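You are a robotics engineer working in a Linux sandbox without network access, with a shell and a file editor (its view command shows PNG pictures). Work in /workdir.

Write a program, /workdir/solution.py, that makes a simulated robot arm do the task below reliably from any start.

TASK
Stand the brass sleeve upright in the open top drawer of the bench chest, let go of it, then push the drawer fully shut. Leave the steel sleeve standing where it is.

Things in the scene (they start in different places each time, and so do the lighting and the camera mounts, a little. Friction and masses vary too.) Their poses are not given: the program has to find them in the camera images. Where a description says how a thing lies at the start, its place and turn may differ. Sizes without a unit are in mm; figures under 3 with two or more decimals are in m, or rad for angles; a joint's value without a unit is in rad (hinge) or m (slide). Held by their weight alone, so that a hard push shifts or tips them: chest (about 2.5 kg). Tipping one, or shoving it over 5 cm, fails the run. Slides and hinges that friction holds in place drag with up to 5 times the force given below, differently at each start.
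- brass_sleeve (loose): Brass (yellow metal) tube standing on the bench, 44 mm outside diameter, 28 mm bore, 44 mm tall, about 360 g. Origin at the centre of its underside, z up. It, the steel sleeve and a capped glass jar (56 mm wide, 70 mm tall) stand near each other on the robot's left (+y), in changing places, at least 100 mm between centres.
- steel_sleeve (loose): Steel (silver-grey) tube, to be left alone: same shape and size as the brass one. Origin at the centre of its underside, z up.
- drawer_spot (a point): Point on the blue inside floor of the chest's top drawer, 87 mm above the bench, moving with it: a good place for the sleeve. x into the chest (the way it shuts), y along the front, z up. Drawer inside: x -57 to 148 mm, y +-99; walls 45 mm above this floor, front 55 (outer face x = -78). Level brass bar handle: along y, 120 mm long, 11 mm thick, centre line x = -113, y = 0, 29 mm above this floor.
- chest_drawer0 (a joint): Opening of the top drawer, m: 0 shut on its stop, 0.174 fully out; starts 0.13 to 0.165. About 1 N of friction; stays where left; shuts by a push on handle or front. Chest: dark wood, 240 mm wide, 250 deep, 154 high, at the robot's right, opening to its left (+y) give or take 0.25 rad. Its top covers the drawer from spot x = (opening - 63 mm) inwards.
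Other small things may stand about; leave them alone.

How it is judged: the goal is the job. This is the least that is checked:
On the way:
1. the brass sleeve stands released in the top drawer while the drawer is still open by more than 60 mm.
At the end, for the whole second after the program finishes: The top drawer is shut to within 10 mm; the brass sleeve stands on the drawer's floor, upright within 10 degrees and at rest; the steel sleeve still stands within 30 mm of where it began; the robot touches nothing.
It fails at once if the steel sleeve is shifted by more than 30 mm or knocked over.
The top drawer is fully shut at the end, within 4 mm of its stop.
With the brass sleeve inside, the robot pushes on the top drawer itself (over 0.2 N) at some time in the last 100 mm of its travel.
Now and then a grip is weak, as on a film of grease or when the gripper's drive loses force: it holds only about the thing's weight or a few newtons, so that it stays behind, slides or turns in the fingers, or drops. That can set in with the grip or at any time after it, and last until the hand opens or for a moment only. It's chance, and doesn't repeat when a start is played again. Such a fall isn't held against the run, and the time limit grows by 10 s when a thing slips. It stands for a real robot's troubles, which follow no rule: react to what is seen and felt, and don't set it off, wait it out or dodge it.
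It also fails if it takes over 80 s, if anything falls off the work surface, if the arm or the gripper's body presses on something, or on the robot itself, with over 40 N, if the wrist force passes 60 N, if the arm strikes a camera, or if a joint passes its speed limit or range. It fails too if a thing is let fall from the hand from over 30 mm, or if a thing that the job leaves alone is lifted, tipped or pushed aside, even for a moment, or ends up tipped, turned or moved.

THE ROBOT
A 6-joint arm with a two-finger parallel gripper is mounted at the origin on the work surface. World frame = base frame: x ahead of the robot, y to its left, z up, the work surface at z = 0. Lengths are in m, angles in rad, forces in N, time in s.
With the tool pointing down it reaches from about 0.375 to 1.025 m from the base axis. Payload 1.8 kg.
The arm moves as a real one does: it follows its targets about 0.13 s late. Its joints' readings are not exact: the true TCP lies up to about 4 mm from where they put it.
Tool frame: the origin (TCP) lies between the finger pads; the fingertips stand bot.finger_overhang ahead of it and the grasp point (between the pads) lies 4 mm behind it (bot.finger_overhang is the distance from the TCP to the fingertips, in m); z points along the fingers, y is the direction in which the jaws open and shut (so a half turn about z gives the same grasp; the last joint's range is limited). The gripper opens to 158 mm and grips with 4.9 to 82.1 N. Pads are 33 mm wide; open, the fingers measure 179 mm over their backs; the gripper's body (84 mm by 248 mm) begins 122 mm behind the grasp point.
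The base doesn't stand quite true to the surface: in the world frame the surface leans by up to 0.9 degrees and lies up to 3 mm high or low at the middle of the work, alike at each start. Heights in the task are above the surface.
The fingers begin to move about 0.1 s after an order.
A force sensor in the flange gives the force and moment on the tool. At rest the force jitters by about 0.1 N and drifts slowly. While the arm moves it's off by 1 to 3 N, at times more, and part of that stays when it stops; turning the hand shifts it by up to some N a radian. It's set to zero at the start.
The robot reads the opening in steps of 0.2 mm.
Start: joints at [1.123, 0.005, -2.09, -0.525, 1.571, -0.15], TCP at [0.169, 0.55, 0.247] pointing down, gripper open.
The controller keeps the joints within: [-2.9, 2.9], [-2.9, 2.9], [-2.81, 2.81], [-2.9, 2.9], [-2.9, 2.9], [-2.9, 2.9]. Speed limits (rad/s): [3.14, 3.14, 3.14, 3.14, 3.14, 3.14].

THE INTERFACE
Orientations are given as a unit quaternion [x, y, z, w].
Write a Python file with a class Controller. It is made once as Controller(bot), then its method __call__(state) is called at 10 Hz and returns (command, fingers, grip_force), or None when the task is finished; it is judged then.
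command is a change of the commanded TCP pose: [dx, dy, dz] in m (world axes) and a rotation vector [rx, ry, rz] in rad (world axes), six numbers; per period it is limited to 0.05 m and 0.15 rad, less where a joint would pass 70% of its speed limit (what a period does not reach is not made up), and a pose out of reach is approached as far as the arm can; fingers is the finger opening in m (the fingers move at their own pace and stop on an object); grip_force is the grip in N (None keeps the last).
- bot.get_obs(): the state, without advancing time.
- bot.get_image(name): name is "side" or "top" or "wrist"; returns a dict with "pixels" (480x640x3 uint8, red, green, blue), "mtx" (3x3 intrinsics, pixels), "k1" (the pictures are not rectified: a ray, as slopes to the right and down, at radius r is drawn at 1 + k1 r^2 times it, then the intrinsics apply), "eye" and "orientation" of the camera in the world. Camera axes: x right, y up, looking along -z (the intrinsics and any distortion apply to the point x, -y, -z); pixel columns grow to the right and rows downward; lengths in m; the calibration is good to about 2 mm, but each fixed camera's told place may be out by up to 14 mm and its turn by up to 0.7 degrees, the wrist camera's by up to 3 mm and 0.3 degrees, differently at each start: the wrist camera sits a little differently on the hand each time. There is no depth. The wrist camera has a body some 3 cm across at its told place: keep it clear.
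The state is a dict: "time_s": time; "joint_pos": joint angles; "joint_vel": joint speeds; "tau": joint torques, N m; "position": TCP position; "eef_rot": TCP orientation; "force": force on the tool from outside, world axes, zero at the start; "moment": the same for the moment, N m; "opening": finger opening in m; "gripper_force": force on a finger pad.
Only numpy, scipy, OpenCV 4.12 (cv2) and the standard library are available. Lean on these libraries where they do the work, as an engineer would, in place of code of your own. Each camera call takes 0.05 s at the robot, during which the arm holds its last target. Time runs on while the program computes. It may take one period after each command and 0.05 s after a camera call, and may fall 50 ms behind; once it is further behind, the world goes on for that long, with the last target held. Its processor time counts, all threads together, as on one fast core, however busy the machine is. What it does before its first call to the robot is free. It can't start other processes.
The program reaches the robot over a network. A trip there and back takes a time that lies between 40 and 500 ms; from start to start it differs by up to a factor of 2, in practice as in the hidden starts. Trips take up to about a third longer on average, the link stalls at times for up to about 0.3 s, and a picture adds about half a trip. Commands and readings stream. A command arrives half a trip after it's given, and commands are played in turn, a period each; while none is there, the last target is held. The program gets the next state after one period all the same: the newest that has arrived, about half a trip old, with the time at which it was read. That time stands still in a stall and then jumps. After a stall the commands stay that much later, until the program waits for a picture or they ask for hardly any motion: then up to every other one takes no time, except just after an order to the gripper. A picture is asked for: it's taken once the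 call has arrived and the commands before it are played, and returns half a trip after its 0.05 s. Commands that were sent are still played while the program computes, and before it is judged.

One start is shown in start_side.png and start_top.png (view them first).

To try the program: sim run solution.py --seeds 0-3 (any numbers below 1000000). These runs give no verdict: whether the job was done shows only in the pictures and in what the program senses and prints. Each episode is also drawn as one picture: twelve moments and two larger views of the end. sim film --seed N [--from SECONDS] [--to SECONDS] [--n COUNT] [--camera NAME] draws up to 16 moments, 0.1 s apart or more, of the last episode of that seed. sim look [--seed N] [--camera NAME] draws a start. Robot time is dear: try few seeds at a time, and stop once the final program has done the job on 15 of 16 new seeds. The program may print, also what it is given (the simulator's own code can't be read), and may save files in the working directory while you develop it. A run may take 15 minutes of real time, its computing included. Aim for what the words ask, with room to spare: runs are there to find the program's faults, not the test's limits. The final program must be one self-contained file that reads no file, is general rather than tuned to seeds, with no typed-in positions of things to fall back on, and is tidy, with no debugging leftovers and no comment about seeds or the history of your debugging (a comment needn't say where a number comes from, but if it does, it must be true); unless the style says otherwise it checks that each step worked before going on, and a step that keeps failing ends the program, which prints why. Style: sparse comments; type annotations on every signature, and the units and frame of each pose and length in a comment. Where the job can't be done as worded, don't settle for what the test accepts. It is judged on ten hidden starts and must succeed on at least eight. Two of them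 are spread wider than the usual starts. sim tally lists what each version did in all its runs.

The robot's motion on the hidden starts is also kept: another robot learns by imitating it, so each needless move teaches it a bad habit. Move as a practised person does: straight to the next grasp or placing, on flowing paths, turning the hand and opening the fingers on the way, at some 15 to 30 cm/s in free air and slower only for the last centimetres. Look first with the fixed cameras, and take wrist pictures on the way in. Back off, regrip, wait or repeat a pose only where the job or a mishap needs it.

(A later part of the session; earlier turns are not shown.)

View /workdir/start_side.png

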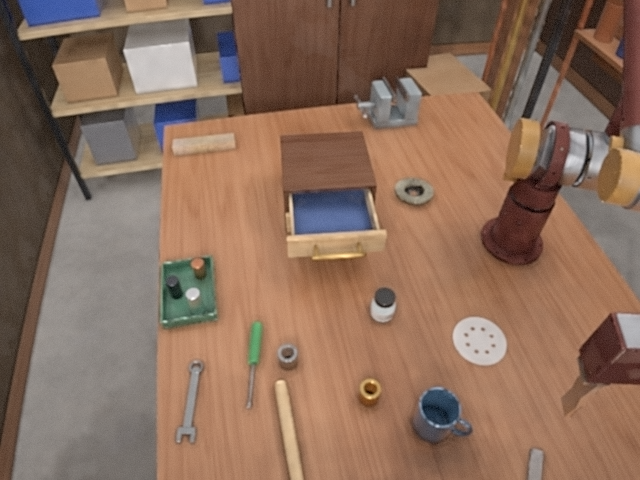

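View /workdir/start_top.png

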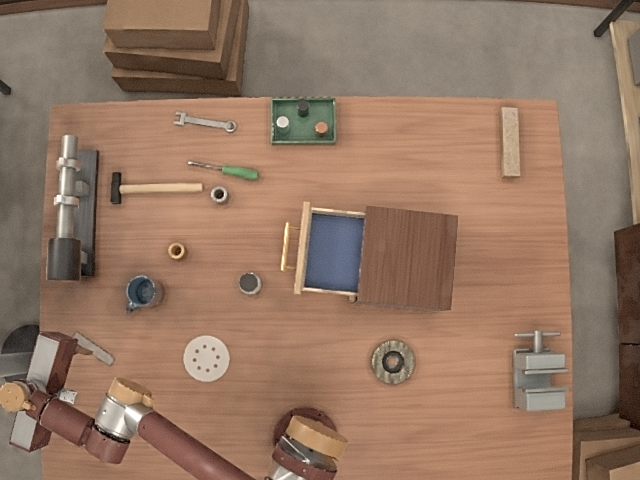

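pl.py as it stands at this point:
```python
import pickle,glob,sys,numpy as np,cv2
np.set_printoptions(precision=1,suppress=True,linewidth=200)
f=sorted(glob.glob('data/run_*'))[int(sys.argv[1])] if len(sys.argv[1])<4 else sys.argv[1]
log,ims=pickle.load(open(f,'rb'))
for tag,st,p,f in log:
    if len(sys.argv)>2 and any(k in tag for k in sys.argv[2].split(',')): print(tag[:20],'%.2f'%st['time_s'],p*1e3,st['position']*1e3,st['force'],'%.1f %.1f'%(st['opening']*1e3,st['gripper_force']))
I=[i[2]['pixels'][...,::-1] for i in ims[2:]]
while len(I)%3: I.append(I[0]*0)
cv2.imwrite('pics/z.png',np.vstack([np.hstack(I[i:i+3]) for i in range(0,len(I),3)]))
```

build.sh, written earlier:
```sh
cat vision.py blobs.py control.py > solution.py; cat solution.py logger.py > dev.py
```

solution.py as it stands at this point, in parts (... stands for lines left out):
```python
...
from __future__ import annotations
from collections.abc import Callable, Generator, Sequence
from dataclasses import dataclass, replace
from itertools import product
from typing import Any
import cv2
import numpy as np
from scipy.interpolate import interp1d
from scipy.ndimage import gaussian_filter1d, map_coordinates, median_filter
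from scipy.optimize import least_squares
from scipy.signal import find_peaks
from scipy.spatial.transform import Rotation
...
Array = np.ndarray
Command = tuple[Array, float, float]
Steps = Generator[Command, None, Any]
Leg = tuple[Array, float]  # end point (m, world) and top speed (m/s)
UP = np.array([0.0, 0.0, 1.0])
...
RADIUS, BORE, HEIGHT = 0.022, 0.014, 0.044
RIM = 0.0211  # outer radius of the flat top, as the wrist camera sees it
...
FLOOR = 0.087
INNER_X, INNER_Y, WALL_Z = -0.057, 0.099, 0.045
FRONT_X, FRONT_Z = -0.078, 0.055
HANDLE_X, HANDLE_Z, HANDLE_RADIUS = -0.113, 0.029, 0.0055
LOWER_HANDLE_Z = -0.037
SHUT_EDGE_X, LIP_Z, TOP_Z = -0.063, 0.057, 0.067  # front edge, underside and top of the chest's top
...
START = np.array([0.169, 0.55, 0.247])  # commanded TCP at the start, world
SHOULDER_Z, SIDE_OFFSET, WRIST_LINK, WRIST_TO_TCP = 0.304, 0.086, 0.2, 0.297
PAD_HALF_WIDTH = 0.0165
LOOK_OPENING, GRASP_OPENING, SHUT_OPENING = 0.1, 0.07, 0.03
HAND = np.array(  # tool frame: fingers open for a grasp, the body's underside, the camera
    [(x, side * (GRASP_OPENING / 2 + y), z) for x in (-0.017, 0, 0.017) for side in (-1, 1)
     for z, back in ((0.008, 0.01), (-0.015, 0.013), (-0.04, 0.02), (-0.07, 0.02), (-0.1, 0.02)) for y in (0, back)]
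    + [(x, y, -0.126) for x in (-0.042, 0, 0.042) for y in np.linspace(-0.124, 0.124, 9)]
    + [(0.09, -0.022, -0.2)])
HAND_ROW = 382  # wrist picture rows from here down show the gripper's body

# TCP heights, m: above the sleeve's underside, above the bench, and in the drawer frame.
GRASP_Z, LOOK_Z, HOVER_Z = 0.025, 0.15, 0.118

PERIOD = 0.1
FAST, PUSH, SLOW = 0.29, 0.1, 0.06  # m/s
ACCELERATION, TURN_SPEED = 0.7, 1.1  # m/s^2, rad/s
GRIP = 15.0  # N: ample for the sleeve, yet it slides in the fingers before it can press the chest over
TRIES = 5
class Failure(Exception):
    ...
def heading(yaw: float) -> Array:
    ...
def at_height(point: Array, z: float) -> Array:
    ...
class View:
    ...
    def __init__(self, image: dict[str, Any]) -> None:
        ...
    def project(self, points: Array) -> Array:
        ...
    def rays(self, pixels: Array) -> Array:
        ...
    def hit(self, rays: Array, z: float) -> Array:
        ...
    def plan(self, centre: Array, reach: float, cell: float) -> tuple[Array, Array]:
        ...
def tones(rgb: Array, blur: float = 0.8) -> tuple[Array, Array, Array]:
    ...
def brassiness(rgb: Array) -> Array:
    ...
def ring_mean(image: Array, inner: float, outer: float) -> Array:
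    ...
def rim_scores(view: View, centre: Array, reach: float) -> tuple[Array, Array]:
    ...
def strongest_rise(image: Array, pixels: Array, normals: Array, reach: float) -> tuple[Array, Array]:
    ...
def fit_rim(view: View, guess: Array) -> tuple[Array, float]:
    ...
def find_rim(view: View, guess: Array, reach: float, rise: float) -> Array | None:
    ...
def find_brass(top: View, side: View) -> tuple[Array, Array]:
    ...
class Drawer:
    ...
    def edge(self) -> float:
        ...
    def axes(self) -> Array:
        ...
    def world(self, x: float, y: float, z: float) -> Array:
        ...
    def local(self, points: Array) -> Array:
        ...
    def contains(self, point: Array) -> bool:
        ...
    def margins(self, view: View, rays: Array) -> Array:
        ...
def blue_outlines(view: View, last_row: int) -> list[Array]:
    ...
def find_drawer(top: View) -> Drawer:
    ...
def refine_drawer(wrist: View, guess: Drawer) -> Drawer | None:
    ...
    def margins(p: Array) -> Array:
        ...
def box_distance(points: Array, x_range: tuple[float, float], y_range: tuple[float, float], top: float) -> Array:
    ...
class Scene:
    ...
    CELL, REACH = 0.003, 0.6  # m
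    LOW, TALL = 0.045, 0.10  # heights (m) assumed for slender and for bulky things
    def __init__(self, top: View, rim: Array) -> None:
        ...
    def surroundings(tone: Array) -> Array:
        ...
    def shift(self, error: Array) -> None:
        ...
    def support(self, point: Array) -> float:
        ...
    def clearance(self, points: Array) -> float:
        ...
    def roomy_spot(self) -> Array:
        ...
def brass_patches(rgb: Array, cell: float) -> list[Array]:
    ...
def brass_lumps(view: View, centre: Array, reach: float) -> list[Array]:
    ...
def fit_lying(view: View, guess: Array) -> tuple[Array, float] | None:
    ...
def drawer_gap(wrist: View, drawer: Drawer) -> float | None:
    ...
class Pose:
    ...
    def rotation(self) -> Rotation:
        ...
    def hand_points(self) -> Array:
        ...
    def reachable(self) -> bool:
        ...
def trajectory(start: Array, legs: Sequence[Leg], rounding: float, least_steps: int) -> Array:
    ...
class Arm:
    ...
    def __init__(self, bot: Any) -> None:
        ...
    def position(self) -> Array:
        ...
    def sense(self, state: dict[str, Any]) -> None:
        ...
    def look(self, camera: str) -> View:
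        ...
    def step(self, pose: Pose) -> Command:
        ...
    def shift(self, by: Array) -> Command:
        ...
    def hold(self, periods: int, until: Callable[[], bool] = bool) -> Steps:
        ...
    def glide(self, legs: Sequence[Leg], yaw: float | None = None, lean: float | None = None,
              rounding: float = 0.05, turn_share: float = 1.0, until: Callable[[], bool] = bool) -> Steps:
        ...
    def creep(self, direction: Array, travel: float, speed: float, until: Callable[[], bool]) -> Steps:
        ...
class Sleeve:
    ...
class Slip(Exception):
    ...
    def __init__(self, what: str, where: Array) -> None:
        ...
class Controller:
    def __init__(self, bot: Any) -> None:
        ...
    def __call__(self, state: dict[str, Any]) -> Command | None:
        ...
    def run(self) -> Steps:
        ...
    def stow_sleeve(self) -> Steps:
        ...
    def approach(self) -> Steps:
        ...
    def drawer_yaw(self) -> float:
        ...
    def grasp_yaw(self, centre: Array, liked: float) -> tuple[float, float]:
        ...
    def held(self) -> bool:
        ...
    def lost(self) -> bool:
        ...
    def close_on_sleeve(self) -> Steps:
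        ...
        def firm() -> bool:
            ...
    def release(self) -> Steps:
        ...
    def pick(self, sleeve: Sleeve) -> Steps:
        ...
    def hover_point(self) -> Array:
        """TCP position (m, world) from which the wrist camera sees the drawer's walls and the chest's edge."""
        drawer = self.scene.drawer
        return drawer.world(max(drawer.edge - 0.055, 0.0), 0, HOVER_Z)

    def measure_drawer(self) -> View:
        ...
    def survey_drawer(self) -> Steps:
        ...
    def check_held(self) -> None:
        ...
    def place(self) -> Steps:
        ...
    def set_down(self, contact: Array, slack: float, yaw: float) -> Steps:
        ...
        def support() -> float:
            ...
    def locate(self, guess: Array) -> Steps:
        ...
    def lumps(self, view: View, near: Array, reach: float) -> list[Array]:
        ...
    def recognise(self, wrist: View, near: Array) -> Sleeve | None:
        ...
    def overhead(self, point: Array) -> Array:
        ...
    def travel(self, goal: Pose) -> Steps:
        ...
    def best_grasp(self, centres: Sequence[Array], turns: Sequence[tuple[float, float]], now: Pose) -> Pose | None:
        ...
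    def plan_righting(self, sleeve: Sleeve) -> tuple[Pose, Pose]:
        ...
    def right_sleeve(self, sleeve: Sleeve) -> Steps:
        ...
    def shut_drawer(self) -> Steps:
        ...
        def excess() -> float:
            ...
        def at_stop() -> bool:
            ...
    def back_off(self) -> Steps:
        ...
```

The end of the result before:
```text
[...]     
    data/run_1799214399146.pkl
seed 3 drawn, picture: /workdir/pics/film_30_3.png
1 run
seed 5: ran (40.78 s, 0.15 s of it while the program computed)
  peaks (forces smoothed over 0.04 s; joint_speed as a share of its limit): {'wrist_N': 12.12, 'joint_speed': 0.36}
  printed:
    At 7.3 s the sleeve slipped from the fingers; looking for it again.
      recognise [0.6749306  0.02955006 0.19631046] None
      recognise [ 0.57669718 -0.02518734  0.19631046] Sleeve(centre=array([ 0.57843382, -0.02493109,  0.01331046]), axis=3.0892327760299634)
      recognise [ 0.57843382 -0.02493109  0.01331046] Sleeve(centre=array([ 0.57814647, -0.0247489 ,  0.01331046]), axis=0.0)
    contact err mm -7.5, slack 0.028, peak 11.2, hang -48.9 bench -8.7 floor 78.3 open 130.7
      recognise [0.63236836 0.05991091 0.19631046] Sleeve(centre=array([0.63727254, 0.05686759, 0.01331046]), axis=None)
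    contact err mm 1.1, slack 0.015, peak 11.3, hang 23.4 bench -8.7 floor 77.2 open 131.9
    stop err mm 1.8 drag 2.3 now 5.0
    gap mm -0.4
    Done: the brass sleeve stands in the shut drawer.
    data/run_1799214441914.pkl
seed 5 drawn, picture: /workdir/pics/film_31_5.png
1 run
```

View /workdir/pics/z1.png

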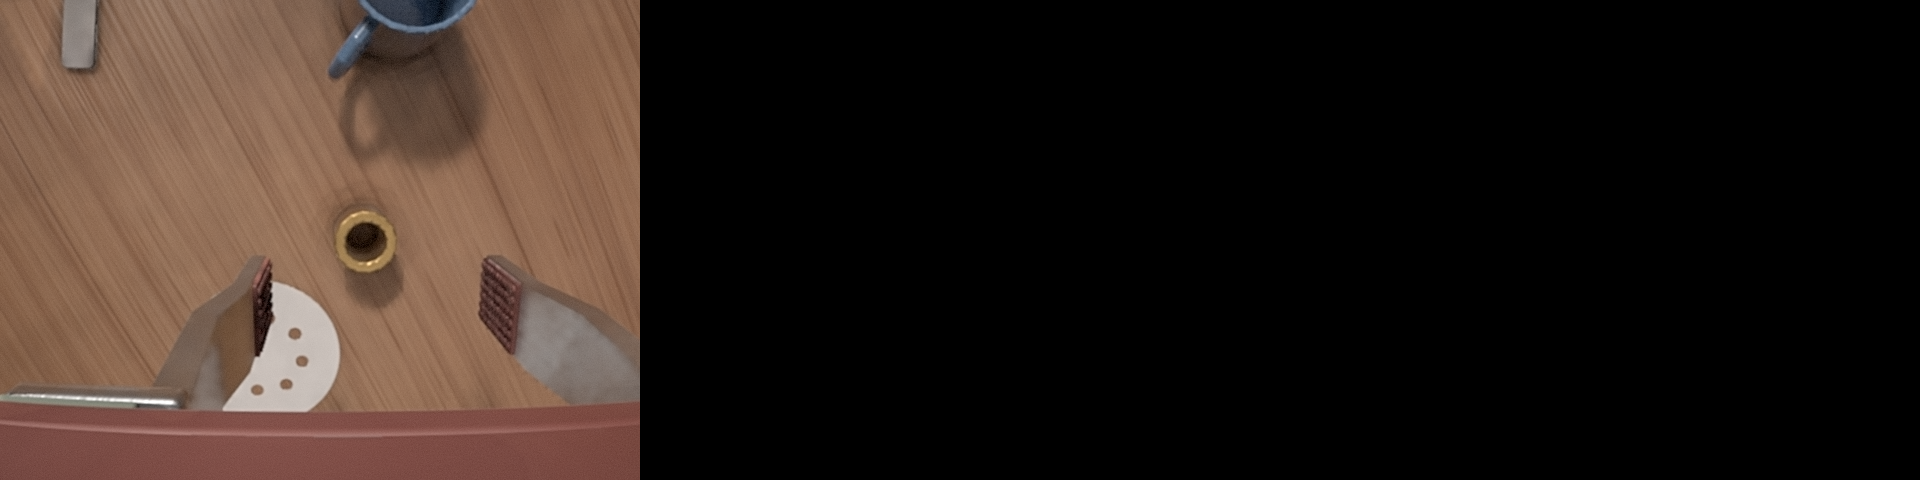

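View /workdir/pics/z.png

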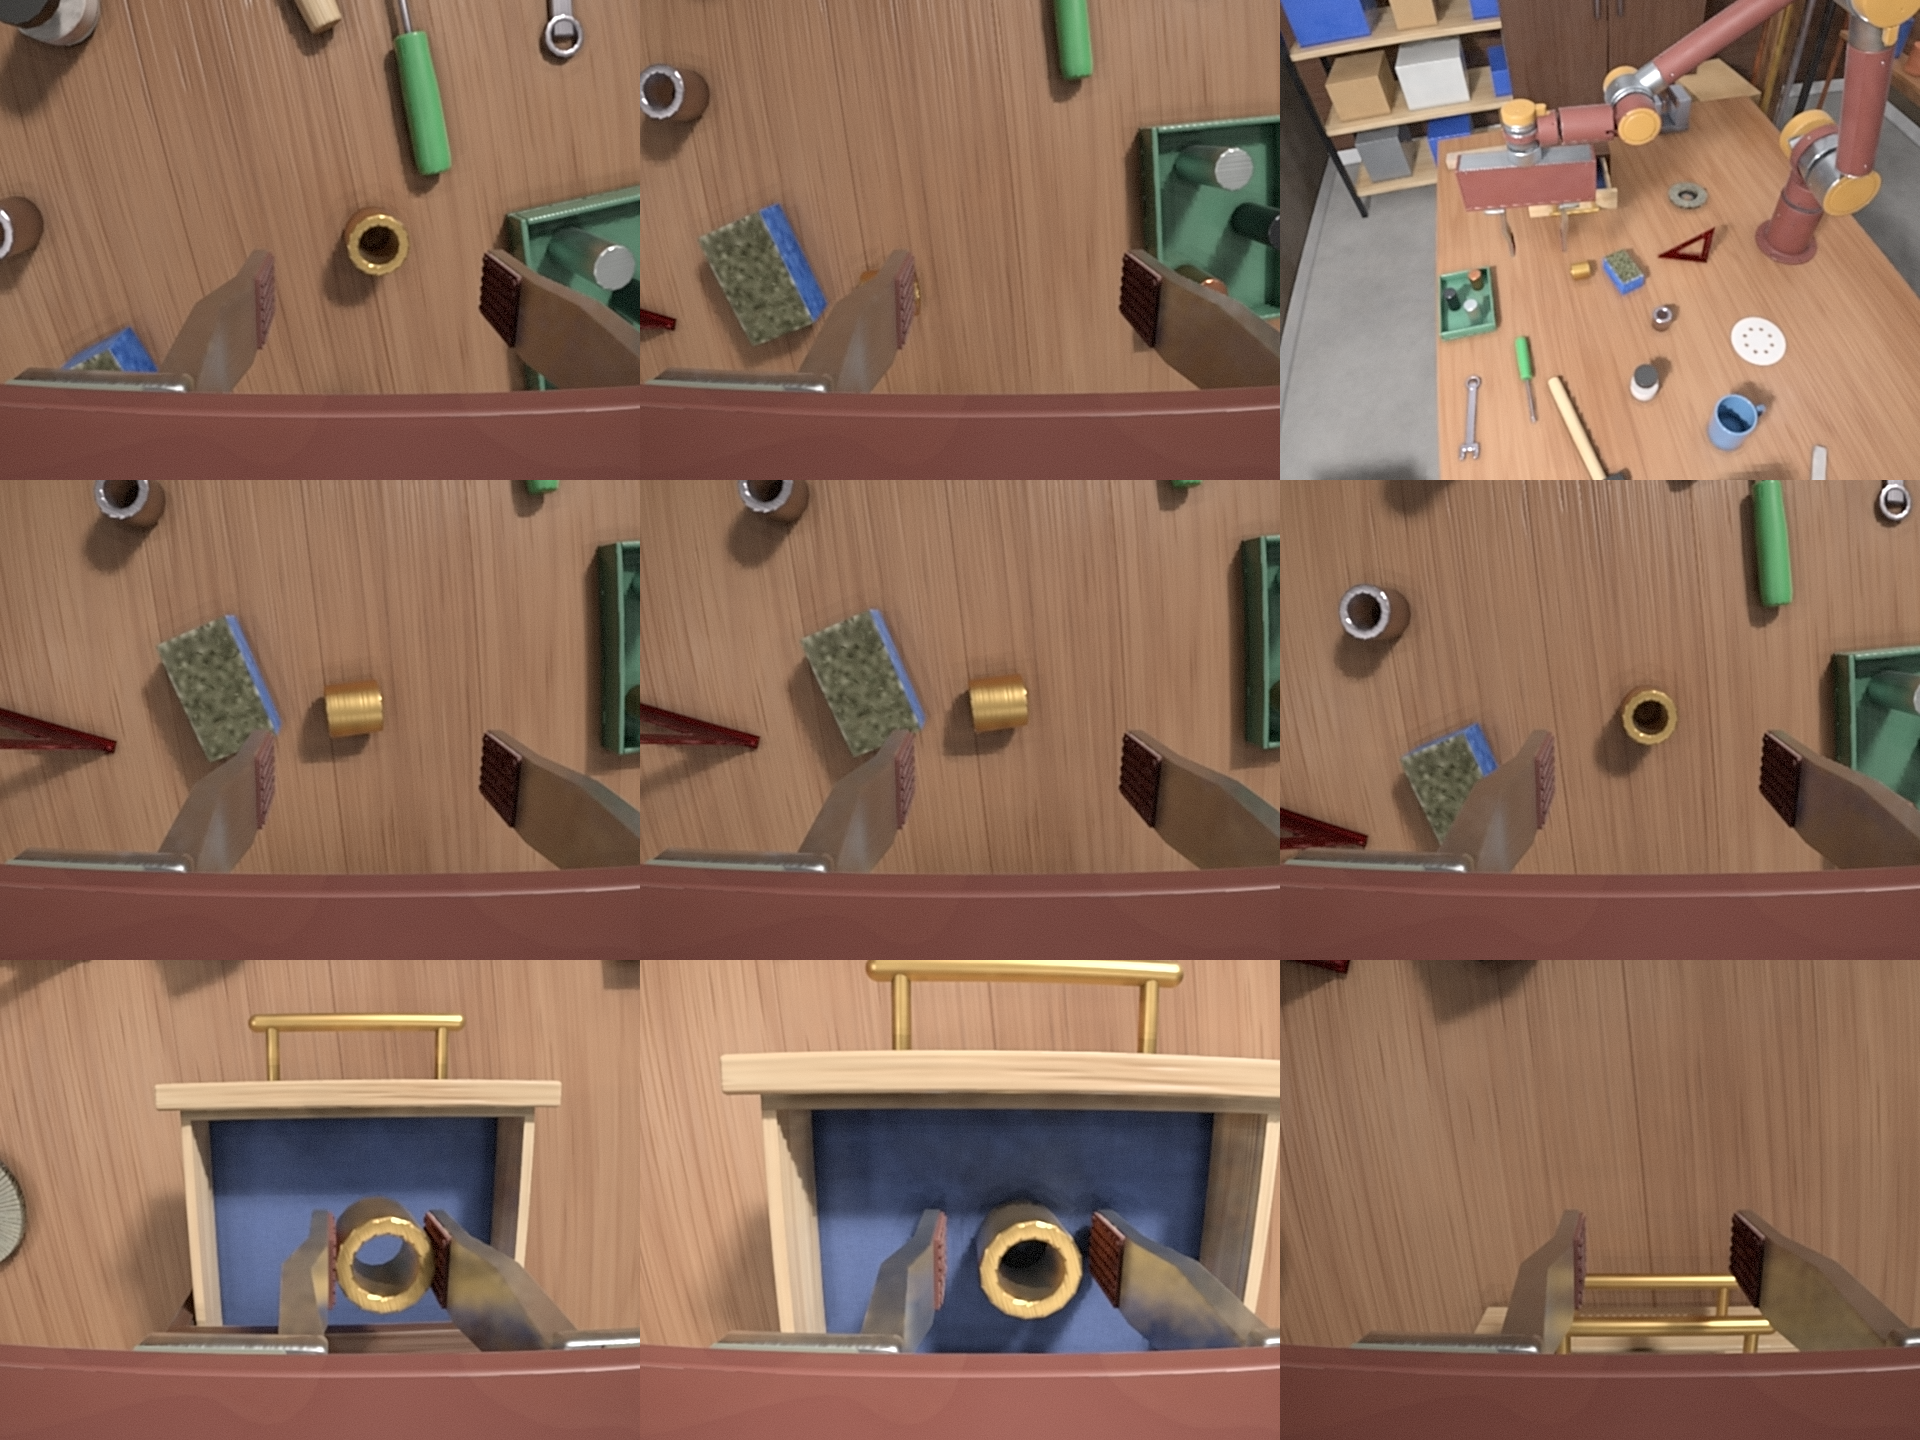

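```bash
cd /workdir; sed -i 's/HAND_ROW = 382/HAND_ROW = 368/' vision.py; sed -i 's/max(drawer.edge - 0.055, 0.0)/max(drawer.edge - 0.045, 0.0)/' control.py; sh build.sh; wc -l solution.py; cat dev.py lay.py > laydev.py; sim run laydev.py --seeds 0; python3 pl.py -1; cp pics/z.png pics/z1.png;  (cat dev.py drop.py; echo DROPX=-.03) > dropdev.py; sim run dropdev.py --seeds 8,9; python3 pl.py -1;  cp pics/z.png pics/z2.png; python3 pl.py -2
```

View /workdir/pics/z1.png

View /workdir/pics/z2.png

View /workdir/pics/z.png

```text
914 solution.py
seed 0: ran (9.51 s, 0.14 s of it while the program computed)
  peaks (forces smoothed over 0.04 s; joint_speed as a share of its limit): {'wrist_N': 5.11, 'joint_speed': 0.39}
  printed:
    Traceback (most recent call last):
      File "/workdir/laydev.py", line 928, in __call__
        try: c=super().__call__(st)
               ~~~~~~~~~~~~~~~~^^^^
      File "/workdir/laydev.py", line 586, in __call__
        return next(self.steps, None)
      File "/workdir/laydev.py", line 590, in run
        yield from self.stow_sleeve()
      File "/workdir/laydev.py", line 607, in stow_sleeve
        yield from self.pick(sleeve)
      File "/workdir/laydev.py", line 967, in pick
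        yield from s.travel(g)
      File "/workdir/laydev.py", line 811, in travel
        risen, over = self.overhead(arm.target.position), self.overhead(goal.position)
                                                                        ^^^^^^^^^^^^^
    AttributeError: 'NoneType' object has no attribute 'position'
    
    data/run_1799214473264.pkl
seed 0 drawn, picture: /workdir/pics/film_32_0.png
1 run
seed 8: ran (17.84 s, 0.14 s of it while the program computed)
  peaks (forces smoothed over 0.04 s; joint_speed as a share of its limit): {'wrist_N': 9.02, 'joint_speed': 0.25}
  printed:
    At 8.0 s the sleeve slipped from the fingers; looking for it again.
      recognise [ 0.47662779 -0.14469808  0.1989884 ] Sleeve(centre=array([ 0.48094905, -0.18094855,  0.10411948]), axis=None)
    stop err mm -0.1 drag 3.5 now 6.2
    gap mm -0.2
    Done: the brass sleeve stands in the shut drawer.
    data/run_1799214495943.pkl
seed 9: ran (31.29 s, 0.14 s of it while the program computed)
  peaks (forces smoothed over 0.04 s; joint_speed as a share of its limit): {'wrist_N': 16.27, 'joint_speed': 0.32}
  printed:
    At 8.1 s the sleeve slipped from the fingers; looking for it again.
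      recognise [ 0.56782644 -0.13686364  0.19883354] Sleeve(centre=array([ 0.57366106, -0.19450819,  0.10283354]), axis=1.413716694115407)
      recognise [ 0.57366106 -0.19450819  0.19883354] Sleeve(centre=array([ 0.57284176, -0.19353709,  0.10113861]), axis=1.5184364492350666)
      recognise [ 0.57284176 -0.19353709  0.10113861] Sleeve(centre=array([ 0.57277209, -0.19236591,  0.10113861]), axis=1.4660765716752369)
    contact err mm -8.2, slack 0.028, peak 8.5, hang 38.1 bench -6.2 floor 79.1 open 153.9
      recognise [ 0.55112627 -0.25339563  0.19883354] Sleeve(centre=array([ 0.55177822, -0.25128812,  0.10083582]), axis=None)
    stop err mm -0.0 drag 3.1 now 7.5
    gap mm -1.0
    Done: the brass sleeve stands in the shut drawer.
    data/run_1799214509338.pkl
seed 8 drawn, picture: /workdir/pics/film_34_8.png
seed 9 drawn, picture: /workdir/pics/film_34_9.png
2 run
```

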